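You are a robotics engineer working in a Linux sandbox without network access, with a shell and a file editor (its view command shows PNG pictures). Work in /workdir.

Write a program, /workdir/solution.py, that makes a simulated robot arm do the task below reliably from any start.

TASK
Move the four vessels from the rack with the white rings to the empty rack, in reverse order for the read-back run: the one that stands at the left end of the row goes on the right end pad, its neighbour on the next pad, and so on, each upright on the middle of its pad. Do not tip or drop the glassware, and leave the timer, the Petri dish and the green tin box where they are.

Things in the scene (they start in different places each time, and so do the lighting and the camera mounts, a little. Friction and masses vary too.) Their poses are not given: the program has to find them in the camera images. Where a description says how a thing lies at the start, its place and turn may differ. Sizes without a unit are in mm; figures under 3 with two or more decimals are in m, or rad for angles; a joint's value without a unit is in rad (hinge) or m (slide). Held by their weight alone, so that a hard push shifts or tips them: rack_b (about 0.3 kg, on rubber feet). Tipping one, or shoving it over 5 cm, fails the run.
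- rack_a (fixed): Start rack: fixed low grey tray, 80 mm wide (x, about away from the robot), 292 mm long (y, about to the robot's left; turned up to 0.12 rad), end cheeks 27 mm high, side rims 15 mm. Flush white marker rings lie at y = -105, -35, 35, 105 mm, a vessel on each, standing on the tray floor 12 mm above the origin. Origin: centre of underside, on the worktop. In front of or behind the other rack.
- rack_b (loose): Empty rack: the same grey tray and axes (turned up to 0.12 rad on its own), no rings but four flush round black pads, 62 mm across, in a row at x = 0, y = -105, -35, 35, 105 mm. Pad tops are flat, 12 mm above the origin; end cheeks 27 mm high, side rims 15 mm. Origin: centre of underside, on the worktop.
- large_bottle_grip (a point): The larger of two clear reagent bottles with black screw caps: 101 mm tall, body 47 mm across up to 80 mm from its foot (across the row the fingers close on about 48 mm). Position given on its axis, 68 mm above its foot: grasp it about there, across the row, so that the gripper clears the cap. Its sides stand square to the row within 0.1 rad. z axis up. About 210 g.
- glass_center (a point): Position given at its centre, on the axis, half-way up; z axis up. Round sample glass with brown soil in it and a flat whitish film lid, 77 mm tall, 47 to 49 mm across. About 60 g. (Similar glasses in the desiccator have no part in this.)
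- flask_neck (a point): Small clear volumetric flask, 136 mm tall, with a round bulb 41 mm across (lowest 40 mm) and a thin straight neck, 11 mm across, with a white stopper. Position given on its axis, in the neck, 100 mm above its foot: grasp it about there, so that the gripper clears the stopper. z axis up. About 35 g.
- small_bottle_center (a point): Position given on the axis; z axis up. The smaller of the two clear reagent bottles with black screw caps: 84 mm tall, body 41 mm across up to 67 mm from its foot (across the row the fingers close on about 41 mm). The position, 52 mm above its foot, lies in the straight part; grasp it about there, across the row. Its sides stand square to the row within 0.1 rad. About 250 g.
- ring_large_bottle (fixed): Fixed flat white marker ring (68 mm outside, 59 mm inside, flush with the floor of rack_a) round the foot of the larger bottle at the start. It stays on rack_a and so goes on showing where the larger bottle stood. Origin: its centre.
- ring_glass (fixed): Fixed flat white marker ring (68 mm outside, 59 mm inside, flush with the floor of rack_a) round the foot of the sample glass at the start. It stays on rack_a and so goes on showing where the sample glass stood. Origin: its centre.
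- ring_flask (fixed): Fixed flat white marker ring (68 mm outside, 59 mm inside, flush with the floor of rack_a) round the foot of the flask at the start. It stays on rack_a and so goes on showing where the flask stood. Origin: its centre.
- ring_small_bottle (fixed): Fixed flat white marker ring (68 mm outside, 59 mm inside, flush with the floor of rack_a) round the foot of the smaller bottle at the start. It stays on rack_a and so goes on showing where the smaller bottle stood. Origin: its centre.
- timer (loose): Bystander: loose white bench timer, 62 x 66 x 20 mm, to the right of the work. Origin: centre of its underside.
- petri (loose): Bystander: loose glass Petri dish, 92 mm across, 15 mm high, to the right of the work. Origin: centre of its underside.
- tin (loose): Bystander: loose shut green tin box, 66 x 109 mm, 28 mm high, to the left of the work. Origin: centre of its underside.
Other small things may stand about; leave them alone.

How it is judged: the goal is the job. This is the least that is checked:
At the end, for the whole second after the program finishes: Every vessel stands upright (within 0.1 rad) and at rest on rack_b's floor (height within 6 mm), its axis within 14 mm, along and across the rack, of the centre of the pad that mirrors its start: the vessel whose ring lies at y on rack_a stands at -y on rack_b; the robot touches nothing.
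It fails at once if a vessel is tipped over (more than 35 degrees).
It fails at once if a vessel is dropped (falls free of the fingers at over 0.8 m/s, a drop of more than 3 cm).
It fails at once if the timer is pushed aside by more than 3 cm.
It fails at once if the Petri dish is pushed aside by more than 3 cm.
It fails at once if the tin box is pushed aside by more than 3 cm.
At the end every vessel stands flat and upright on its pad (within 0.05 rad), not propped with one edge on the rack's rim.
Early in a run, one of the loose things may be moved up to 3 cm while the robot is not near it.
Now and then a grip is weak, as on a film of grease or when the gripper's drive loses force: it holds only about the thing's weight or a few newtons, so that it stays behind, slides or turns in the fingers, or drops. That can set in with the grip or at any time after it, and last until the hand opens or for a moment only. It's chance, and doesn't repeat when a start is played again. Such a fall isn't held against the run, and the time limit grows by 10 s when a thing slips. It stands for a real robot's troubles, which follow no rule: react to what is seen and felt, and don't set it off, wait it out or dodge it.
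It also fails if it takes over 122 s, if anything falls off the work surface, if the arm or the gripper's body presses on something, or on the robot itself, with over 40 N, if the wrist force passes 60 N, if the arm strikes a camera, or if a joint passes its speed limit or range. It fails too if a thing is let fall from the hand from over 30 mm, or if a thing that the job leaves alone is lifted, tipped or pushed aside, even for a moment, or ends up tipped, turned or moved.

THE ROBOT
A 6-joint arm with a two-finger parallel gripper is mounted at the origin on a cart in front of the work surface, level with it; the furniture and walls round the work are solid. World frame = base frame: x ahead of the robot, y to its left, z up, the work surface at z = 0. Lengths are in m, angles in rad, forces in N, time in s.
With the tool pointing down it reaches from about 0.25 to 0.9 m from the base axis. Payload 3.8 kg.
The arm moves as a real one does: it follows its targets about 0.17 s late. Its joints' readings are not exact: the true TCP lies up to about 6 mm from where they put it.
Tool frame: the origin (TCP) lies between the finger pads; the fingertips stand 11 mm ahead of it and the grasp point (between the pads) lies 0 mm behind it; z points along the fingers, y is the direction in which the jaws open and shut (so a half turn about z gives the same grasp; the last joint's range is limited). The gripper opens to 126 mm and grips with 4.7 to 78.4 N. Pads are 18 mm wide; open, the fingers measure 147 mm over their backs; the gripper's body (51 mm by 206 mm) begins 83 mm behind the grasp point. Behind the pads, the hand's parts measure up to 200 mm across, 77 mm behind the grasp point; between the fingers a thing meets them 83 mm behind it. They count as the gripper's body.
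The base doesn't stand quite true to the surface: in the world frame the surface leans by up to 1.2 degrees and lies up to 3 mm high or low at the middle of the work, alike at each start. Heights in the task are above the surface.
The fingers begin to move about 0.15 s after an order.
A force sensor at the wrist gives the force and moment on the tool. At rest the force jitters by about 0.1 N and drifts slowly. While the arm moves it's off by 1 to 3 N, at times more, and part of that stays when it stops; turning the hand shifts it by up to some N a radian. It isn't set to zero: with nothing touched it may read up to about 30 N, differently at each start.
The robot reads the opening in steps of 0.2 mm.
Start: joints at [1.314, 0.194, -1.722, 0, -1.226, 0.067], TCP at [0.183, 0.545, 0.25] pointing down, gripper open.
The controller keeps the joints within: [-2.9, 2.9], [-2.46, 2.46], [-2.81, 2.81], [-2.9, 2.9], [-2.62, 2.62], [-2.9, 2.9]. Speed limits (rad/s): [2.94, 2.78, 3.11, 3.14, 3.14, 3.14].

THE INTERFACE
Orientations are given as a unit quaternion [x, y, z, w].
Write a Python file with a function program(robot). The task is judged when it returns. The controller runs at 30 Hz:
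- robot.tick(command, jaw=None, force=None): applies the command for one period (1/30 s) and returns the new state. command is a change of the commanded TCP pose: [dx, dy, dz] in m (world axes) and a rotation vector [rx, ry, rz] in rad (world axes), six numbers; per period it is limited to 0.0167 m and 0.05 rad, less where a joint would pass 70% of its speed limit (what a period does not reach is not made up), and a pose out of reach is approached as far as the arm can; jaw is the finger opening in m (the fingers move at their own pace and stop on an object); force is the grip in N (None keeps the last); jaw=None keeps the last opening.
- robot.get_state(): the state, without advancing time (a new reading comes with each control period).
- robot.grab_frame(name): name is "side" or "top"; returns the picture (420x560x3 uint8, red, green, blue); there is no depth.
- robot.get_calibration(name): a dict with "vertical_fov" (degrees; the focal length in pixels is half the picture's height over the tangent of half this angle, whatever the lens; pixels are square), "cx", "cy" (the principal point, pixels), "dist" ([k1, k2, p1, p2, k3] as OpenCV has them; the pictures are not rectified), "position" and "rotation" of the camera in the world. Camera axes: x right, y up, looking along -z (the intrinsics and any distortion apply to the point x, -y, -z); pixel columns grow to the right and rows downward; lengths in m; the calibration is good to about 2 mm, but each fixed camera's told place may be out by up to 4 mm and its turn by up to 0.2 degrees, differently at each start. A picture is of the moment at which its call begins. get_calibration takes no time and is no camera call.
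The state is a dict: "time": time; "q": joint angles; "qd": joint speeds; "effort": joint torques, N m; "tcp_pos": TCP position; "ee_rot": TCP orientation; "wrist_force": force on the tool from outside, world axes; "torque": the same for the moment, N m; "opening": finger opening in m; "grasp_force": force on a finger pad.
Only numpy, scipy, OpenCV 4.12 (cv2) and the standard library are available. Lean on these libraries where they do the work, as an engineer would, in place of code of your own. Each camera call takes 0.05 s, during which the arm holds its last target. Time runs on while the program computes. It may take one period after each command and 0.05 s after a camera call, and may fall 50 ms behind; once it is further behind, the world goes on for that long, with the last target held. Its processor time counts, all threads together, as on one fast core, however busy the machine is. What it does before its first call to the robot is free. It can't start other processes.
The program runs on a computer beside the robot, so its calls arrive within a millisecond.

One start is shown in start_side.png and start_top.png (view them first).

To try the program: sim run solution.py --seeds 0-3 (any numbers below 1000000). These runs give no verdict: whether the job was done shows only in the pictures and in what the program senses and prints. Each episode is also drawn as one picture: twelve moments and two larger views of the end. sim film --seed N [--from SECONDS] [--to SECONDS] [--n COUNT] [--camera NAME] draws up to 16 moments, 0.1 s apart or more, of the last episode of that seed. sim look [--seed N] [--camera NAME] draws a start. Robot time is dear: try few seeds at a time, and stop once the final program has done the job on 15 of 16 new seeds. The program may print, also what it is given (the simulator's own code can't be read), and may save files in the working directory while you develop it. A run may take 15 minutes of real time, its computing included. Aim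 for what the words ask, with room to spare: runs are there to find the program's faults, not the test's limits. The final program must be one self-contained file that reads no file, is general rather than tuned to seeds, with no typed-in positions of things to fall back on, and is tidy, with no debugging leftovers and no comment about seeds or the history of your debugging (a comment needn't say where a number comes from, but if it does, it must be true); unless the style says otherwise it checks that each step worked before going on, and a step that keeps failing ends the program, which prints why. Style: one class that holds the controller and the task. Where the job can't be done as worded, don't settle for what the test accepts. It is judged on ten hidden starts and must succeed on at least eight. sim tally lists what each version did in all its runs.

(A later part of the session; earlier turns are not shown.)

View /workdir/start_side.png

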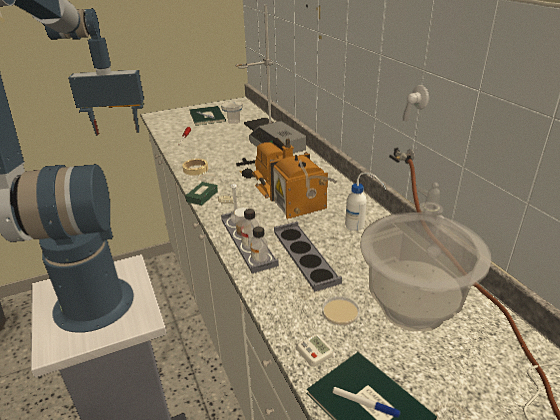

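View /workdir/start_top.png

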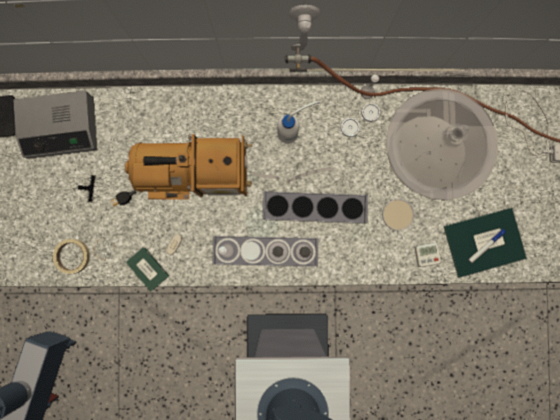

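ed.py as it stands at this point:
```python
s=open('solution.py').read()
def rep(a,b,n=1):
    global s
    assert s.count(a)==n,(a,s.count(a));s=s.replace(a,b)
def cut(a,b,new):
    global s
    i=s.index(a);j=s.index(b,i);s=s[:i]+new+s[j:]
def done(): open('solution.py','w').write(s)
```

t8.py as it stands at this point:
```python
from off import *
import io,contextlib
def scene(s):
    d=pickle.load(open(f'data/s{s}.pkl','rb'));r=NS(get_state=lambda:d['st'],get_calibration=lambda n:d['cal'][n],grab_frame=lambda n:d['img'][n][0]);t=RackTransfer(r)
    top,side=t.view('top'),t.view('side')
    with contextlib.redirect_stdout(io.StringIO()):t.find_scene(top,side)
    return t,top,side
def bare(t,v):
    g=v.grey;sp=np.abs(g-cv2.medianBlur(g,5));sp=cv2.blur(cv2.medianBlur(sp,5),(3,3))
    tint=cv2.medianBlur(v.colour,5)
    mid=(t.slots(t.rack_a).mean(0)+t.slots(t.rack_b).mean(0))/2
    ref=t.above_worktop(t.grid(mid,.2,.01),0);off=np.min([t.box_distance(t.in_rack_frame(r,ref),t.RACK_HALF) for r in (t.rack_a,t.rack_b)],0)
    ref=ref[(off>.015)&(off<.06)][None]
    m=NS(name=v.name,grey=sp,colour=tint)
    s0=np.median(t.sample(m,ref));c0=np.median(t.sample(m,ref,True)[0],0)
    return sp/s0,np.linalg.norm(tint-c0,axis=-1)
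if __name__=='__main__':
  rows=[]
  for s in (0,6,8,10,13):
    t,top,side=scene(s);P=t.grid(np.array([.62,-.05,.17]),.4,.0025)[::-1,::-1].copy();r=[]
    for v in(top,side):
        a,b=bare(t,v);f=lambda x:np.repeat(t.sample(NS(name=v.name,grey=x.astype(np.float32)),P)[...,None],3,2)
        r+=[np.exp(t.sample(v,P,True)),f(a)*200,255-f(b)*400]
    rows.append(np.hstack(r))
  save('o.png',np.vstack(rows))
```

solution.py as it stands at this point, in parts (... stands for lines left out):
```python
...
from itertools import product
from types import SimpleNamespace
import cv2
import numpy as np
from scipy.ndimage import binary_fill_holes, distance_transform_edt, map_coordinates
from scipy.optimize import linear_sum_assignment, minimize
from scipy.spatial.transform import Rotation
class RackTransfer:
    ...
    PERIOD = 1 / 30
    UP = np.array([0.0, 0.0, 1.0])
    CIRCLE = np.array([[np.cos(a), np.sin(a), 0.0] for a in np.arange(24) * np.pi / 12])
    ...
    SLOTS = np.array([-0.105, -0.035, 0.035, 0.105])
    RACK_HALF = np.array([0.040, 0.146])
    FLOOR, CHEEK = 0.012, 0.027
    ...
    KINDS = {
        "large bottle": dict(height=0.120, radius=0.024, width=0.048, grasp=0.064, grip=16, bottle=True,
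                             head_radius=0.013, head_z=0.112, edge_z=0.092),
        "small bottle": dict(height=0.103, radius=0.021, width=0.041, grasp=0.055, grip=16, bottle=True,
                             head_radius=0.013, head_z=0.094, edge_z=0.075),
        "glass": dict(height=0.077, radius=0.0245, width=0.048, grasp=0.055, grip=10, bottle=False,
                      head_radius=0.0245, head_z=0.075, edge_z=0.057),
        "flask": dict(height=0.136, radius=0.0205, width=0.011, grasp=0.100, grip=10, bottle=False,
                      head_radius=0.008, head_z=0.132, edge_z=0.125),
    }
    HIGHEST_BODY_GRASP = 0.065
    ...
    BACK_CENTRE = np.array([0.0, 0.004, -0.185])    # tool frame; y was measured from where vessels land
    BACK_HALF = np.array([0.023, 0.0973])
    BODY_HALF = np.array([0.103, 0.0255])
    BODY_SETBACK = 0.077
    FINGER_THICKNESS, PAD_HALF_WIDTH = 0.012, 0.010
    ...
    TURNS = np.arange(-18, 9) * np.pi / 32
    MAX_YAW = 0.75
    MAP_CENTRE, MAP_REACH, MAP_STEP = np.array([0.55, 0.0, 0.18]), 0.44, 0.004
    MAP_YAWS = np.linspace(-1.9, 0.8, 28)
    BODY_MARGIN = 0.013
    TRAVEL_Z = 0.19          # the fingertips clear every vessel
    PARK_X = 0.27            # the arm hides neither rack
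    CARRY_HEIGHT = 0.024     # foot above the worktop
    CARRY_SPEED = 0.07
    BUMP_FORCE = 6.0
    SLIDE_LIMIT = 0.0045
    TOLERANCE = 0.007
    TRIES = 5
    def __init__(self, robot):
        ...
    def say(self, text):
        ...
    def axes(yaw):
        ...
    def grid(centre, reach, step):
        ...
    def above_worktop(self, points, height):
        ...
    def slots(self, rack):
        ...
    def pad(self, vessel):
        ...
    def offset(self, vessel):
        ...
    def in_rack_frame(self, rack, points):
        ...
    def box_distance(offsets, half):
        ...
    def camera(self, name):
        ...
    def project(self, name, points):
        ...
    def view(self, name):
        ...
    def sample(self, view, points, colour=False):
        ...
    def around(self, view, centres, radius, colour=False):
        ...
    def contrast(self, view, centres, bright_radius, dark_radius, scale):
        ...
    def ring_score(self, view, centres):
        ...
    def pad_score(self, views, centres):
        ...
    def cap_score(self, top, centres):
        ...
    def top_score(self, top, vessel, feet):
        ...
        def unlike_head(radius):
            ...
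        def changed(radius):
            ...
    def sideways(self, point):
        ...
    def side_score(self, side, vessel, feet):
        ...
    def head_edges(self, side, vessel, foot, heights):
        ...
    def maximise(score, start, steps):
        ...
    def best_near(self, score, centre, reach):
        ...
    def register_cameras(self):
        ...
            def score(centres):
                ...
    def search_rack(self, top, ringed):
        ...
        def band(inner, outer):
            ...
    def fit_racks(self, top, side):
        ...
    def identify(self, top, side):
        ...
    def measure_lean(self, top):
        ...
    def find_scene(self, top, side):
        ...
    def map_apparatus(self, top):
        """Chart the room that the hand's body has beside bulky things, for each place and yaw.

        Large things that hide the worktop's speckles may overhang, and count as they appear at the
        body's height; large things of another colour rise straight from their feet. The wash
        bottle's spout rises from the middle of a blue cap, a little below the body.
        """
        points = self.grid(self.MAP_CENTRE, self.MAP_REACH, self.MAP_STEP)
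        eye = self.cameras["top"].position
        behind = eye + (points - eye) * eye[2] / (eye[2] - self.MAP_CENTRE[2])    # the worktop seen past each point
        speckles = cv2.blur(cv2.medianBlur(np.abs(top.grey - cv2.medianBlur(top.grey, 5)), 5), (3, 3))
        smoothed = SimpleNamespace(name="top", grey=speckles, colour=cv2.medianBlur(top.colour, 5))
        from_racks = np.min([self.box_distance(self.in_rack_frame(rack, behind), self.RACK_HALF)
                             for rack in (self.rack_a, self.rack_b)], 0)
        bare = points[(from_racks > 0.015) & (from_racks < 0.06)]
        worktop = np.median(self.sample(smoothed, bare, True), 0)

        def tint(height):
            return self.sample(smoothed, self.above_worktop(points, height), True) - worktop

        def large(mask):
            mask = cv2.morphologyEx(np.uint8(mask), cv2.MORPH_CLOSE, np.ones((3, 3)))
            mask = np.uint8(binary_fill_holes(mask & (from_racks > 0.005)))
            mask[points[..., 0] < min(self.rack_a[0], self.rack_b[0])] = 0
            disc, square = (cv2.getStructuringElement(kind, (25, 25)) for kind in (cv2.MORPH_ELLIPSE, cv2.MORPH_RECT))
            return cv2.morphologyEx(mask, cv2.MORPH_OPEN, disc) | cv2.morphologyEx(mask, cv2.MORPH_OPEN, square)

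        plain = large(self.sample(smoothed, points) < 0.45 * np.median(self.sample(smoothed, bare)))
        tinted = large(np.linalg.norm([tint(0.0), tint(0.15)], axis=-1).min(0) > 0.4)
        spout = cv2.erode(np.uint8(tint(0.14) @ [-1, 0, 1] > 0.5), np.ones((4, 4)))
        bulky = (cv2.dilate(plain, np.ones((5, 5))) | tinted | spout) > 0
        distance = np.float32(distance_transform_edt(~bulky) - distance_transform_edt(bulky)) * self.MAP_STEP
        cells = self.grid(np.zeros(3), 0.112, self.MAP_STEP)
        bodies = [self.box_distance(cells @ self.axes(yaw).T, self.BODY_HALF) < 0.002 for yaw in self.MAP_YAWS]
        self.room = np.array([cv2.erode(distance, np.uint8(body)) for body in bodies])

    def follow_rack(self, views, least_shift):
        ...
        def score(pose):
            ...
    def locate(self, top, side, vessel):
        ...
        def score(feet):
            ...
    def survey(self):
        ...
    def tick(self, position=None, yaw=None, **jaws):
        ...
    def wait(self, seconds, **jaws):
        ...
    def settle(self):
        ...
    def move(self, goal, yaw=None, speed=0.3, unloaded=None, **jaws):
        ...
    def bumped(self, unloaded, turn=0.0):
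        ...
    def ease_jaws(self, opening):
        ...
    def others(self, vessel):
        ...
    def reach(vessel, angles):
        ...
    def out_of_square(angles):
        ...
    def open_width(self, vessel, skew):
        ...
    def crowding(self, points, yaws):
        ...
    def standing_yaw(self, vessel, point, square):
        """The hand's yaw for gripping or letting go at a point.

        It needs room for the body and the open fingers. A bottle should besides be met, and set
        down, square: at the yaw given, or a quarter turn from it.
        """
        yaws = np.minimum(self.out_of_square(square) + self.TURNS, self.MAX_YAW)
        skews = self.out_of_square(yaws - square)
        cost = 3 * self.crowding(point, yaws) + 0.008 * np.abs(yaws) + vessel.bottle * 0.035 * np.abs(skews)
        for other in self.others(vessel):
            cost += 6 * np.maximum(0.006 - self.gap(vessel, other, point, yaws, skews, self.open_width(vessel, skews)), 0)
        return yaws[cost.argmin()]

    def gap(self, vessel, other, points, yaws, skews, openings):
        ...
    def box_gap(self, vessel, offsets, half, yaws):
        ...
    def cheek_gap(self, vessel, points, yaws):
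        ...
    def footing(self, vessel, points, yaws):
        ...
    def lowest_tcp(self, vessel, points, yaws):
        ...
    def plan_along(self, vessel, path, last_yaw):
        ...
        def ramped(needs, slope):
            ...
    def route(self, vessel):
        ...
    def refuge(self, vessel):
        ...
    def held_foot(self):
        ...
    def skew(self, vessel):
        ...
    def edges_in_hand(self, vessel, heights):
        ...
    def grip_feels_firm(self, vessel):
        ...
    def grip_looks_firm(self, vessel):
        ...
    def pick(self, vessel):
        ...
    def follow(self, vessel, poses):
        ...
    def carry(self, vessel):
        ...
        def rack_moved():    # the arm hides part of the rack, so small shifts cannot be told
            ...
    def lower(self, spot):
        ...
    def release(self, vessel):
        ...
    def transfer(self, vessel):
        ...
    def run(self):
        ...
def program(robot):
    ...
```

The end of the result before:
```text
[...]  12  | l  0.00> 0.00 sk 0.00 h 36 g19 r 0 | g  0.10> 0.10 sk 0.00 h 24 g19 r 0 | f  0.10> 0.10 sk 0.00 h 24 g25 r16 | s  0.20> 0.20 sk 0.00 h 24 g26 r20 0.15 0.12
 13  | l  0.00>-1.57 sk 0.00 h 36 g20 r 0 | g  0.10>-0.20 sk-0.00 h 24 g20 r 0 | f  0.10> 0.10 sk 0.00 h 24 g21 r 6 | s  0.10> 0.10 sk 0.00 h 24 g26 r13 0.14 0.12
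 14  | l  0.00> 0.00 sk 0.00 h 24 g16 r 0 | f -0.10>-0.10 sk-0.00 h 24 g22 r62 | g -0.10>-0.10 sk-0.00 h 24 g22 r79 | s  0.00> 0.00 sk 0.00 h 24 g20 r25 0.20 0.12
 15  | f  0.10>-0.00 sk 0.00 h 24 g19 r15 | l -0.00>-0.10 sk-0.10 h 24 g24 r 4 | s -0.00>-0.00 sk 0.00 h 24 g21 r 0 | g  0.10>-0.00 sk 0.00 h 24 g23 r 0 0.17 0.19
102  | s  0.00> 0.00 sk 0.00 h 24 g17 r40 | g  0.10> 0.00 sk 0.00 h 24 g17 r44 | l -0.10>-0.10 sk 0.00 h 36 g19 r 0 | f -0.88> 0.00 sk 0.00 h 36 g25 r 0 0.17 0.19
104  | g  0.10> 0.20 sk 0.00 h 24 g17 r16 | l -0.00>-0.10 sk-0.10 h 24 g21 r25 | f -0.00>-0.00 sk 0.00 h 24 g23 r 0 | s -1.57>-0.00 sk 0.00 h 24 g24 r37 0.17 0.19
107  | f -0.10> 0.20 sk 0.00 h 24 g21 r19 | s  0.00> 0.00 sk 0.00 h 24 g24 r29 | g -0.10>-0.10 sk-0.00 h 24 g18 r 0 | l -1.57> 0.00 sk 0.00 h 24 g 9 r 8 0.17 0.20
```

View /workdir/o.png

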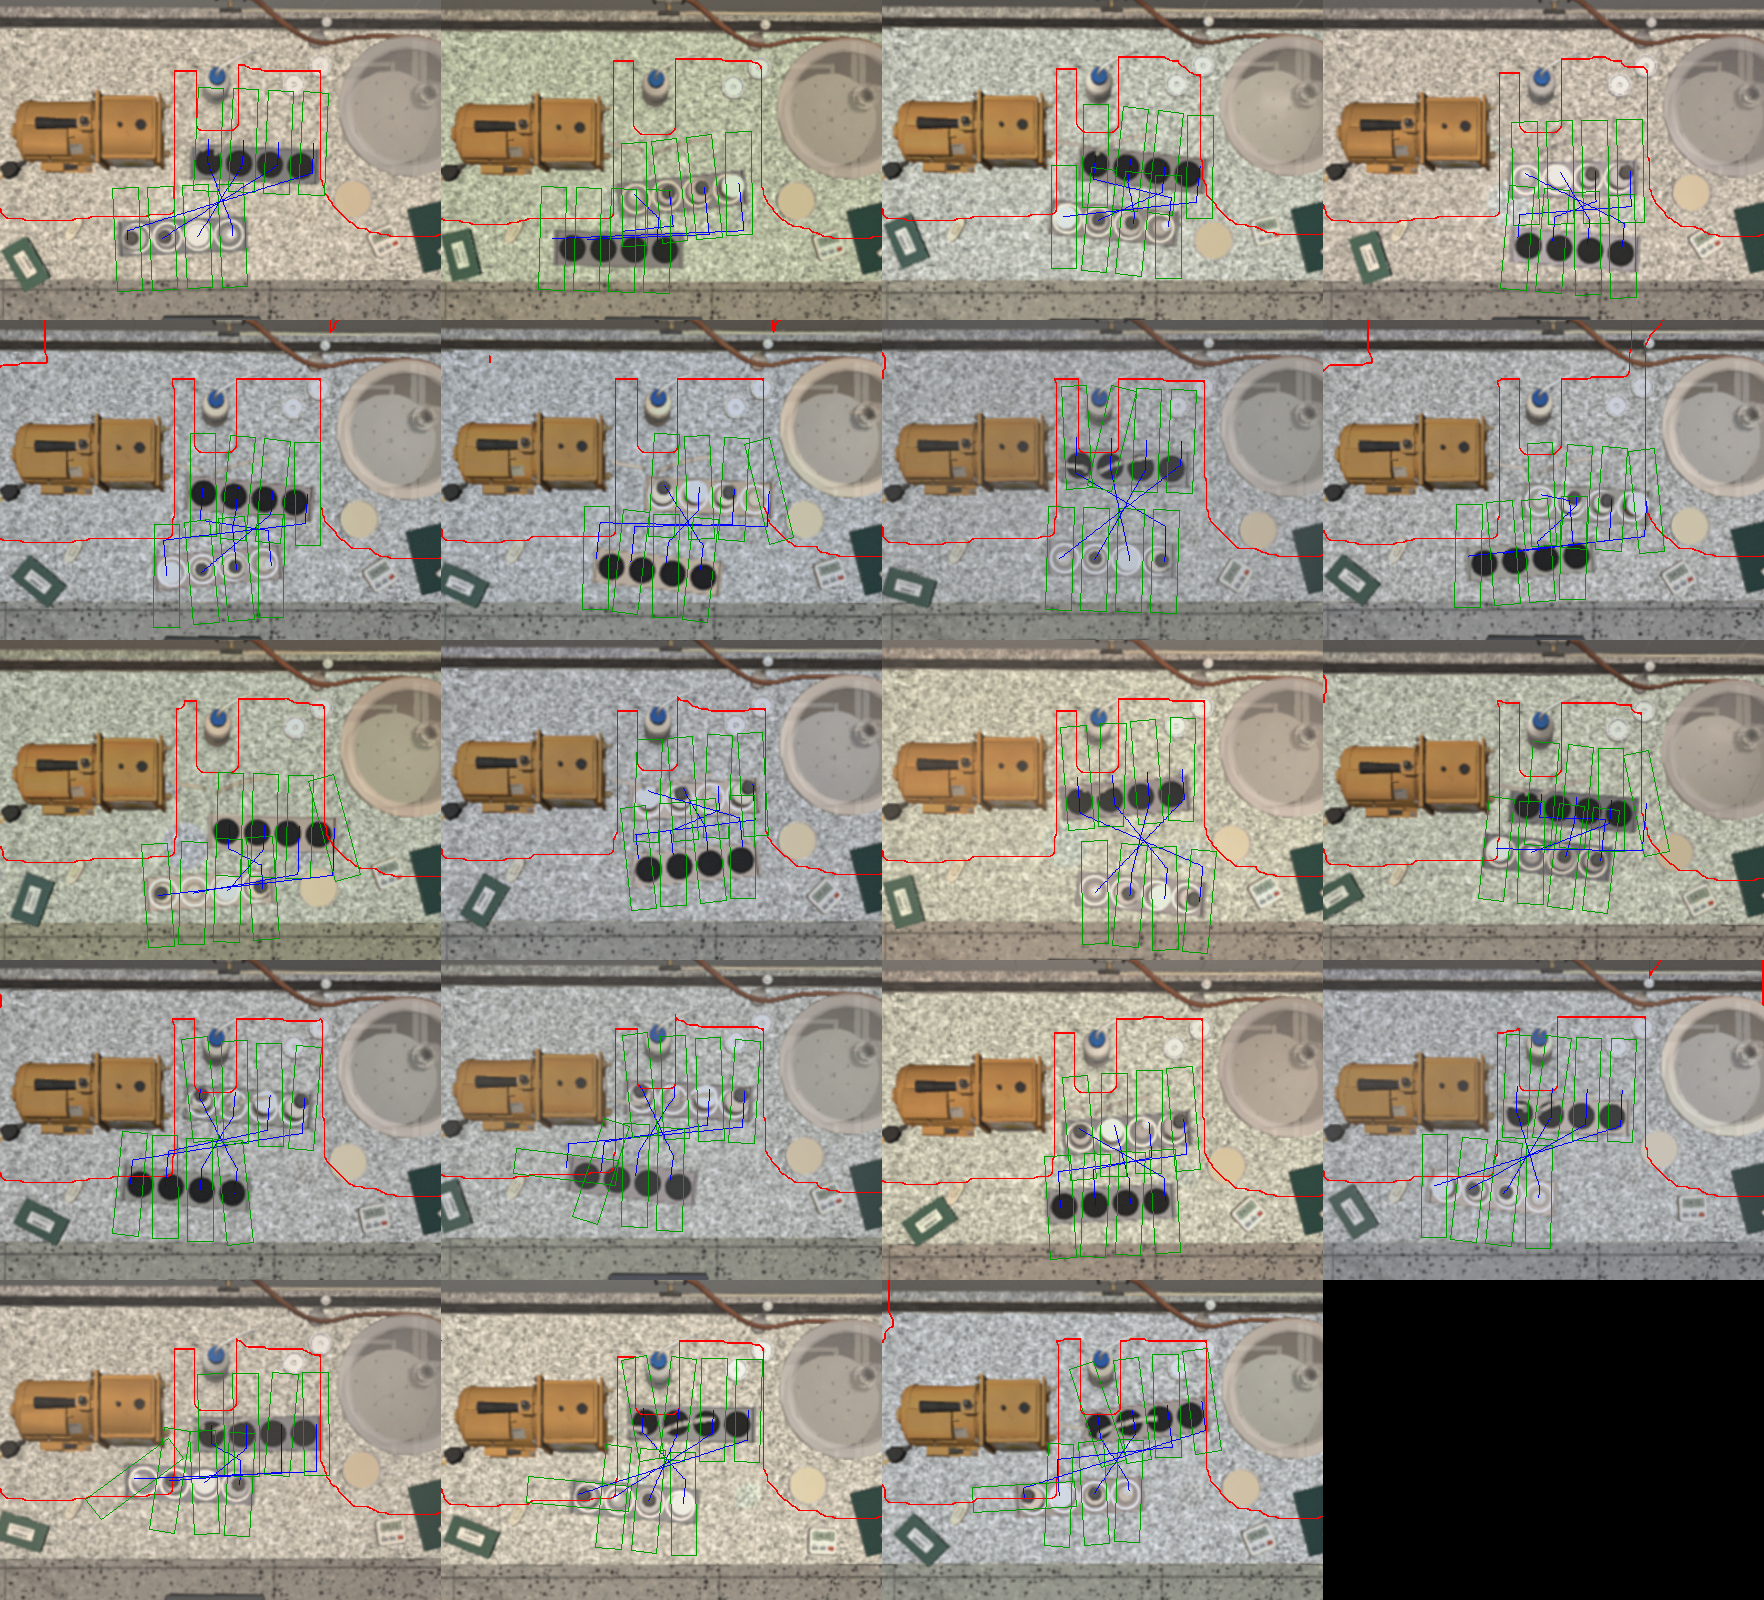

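```bash
cd /workdir; python3 - <<'E'
from ed import *
rep("> 0.5), np.ones((4, 4)))","> 0.5), np.ones((3, 3)))")
rep('''        bulky = (cv2.dilate(plain, np.ones((5, 5))) | tinted | spout) > 0
''','''        # The filters above shave off edges and thin fittings, which the dilations give back.
        bulky = (cv2.dilate(plain, np.ones((5, 5))) | cv2.dilate(tinted, np.ones((9, 9))) | spout) > 0
''')
rep('''            cost += 6 * np.maximum(0.006 - self.gap(vessel, other, point, yaws, skews, self.open_width(vessel, skews)), 0)
''','''            gap = self.gap(vessel, other, point, yaws, skews, self.open_width(vessel, skews))
            cost += 6 * np.maximum(0.006 - gap, 0)
''')
done()
E
python3 t9.py; python3 - <<'E'
from t8 import *
import solution
L=solution.linear_sum_assignment
def spy(s,**k): 
    r=L(s,**k);a,b=r[1][:2];sys.stderr.write('%s margin %.2f\n'%(s[:2][:,[a,b]].ravel(),s[0,a]+s[1,b]-s[0,b]-s[1,a]));return r
import sys;solution.linear_sum_assignment=spy
for s in (102,104,107,10,13,15): scene(s)
for f in sorted(glob.glob('data/r_*')):
    d,t,view=opened(f)
    with contextlib.redirect_stdout(io.StringIO()):t.find_scene(view(0),view(1))
E
```

```text
  0  | f -0.00> 0.00 sk 0.00 h 24 g25 r28 | g -0.00> 0.00 sk 0.00 h 24 g25 r42 | s -0.00> 0.00 sk 0.00 h 24 g21 r15 | l -0.00> 0.00 sk 0.00 h 24 g15 r 8 0.25 0.24
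  1  | g -0.10>-0.00 sk 0.00 h 36 g19 r35 | l  0.00>-0.00 sk 0.00 h 36 g21 r39 | s  0.00>-0.00 sk 0.00 h 36 g17 r26 | f -0.10>-0.00 sk 0.00 h 24 g28 r26 0.22 0.15
  2  | f  0.10> 0.10 sk 0.00 h 24 g20 r60 | l  0.00>-0.00 sk 0.00 h 24 g18 r81 | s  0.00>-0.00 sk 0.00 h 24 g19 r78 | g  0.00> 0.10 sk 0.00 h 36 g22 r13 0.21 0.20
  3  | l -0.00>-0.00 sk 0.00 h 24 g15 r32 | s -0.00>-0.00 sk 0.00 h 24 g21 r99 | g -0.00> 0.10 sk 0.00 h 24 g22 r96 | f -0.00> 0.10 sk 0.00 h 24 g24 r42 0.25 0.18
  4  | f -0.10> 0.10 sk 0.00 h 24 g22 r39 | l  0.00>-0.00 sk 0.00 h 24 g20 r87 | s  0.00>-0.00 sk 0.00 h 24 g18 r76 | g -0.10> 0.10 sk 0.00 h 24 g10 r 8 0.25 0.18
  5  | f  0.29> 0.10 sk 0.00 h 24 g28 r13 | s -0.00> 0.00 sk 0.00 h 24 g19 r24 | g  0.10> 0.10 sk 0.00 h 24 g18 r94 | l -0.00> 0.00 sk 0.00 h 24 g21 r79 0.16 0.15
  6  | l -0.00> 0.10 sk 0.10 h 24 g21 r18 | g -0.00>-0.29 sk-0.00 h 24 g19 r25 | s -0.00> 0.00 sk 0.00 h 24 g23 r66 | f -0.00> 0.00 sk 0.00 h 24 g27 r29 0.17 0.17
  7  | g  0.10>-0.10 sk-0.00 h 36 g21 r18 | s -0.00> 0.00 sk 0.00 h 36 g21 r30 | l -0.00> 0.00 sk 0.00 h 24 g 8 r65 | f  0.10>-0.10 sk-0.00 h 24 g22 r74 0.16 0.18
  8  | l -0.00> 0.00 sk 0.00 h 24 g15 r97 | g -0.10> 0.00 sk 0.00 h 24 g19 r99 | f -0.10> 0.00 sk 0.00 h 36 g25 r61 | s -0.00> 0.29 sk 0.29 h 36 g23 r24 0.21 0.21
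  9  | l -0.00>-0.00 sk 0.00 h 36 g18 r22 | f -0.10>-0.10 sk-0.00 h 24 g20 r98 | s -0.00>-0.00 sk 0.00 h 24 g24 r51 | g -0.10>-0.10 sk-0.00 h 24 g16 r52 0.21 0.19
 10  | s  0.00>-0.00 sk 0.00 h 24 g24 r22 | g  0.10>-0.20 sk-0.00 h 24 g19 r20 | l  0.00>-0.00 sk 0.00 h 24 g22 r62 | f  0.10>-0.10 sk-0.00 h 24 g23 r51 0.21 0.19
 11  | s  0.00>-0.00 sk 0.00 h 24 g17 r56 | l  0.00>-0.00 sk 0.00 h 24 g21 r82 | f  0.10> 0.10 sk 0.00 h 24 g20 r57 | g -0.20> 0.29 sk 0.00 h 36 g25 r11 0.24 0.23
 12  | l  0.00> 0.00 sk 0.00 h 36 g19 r 8 | g  0.10> 0.10 sk 0.00 h 24 g19 r 9 | f  0.00> 0.10 sk 0.00 h 24 g25 r21 | s  0.20> 0.20 sk 0.00 h 24 g26 r20 0.20 0.21
 13  | l  0.00>-1.57 sk 0.00 h 24 g20 r 5 | g  0.10>-0.39 sk-0.00 h 24 g11 r 4 | f -0.10> 0.10 sk 0.00 h 24 g21 r21 | s  0.20> 0.20 sk 0.00 h 24 g26 r22 0.22 0.19
 14  | l  0.00> 0.00 sk 0.00 h 24 g16 r 1 | f -0.10>-0.10 sk-0.00 h 24 g22 r62 | g -0.10>-0.10 sk-0.00 h 24 g22 r79 | s  0.00> 0.00 sk 0.00 h 24 g20 r25 0.22 0.19
 15  | f  0.10> 0.10 sk 0.00 h 24 g19 r21 | l -0.00>-0.20 sk-0.20 h 24 g24 r12 | s -0.00>-0.00 sk 0.00 h 24 g21 r 9 | g  0.10>-0.00 sk 0.00 h 24 g23 r10 0.20 0.25
102  | s  0.00> 0.00 sk 0.00 h 24 g17 r40 | g  0.10> 0.00 sk 0.00 h 24 g17 r44 | l -0.39>-0.39 sk 0.00 h 36 g17 r 8 | f -1.18> 0.00 sk 0.00 h 36 g25 r12 0.20 0.22
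104  | g  0.10> 0.20 sk 0.00 h 24 g17 r21 | l -0.00>-0.10 sk-0.10 h 24 g21 r25 | f -0.20>-0.00 sk 0.00 h 24 g23 r13 | s -1.57>-0.00 sk 0.00 h 24 g24 r37 0.21 0.22
107  | f -0.10> 0.29 sk 0.00 h 24 g21 r27 | s  0.00> 0.00 sk 0.00 h 24 g24 r29 | g -0.29>-0.10 sk-0.00 h 24 g17 r16 | l -1.57> 0.00 sk 0.00 h 24 g16 r 7 0.20 0.15
[0.53 0.8  0.92 1.68] margin 0.49
[1.84 1.09 1.18 1.72] margin 1.29
[1.84 0.63 0.96 1.84] margin 2.09
[1.71 0.65 1.06 1.49] margin 1.49
[1.56 0.32 1.26 1.71] margin 1.69
[1.86 1.56 1.1  1.34] margin 0.53
[1.85 0.57 0.99 1.83] margin 2.13
[1.85 1.13 1.29 1.85] margin 1.28
[1.74 0.8  1.11 1.7 ] margin 1.53
[1.86 1.66 1.16 1.21] margin 0.25
[1.72 0.19 1.3  1.77] margin 2.00
[1.76 0.97 1.34 1.83] margin 1.28
[1.71 0.75 1.04 1.48] margin 1.41
[1.78 0.88 0.9  1.77] margin 1.78
[1.78 0.28 1.41 1.72] margin 1.81
[1.64 0.41 0.9  1.77] margin 2.09
[1.57 0.01 1.31 1.7 ] margin 1.95
[1.86 0.53 1.13 1.82] margin 2.02
```

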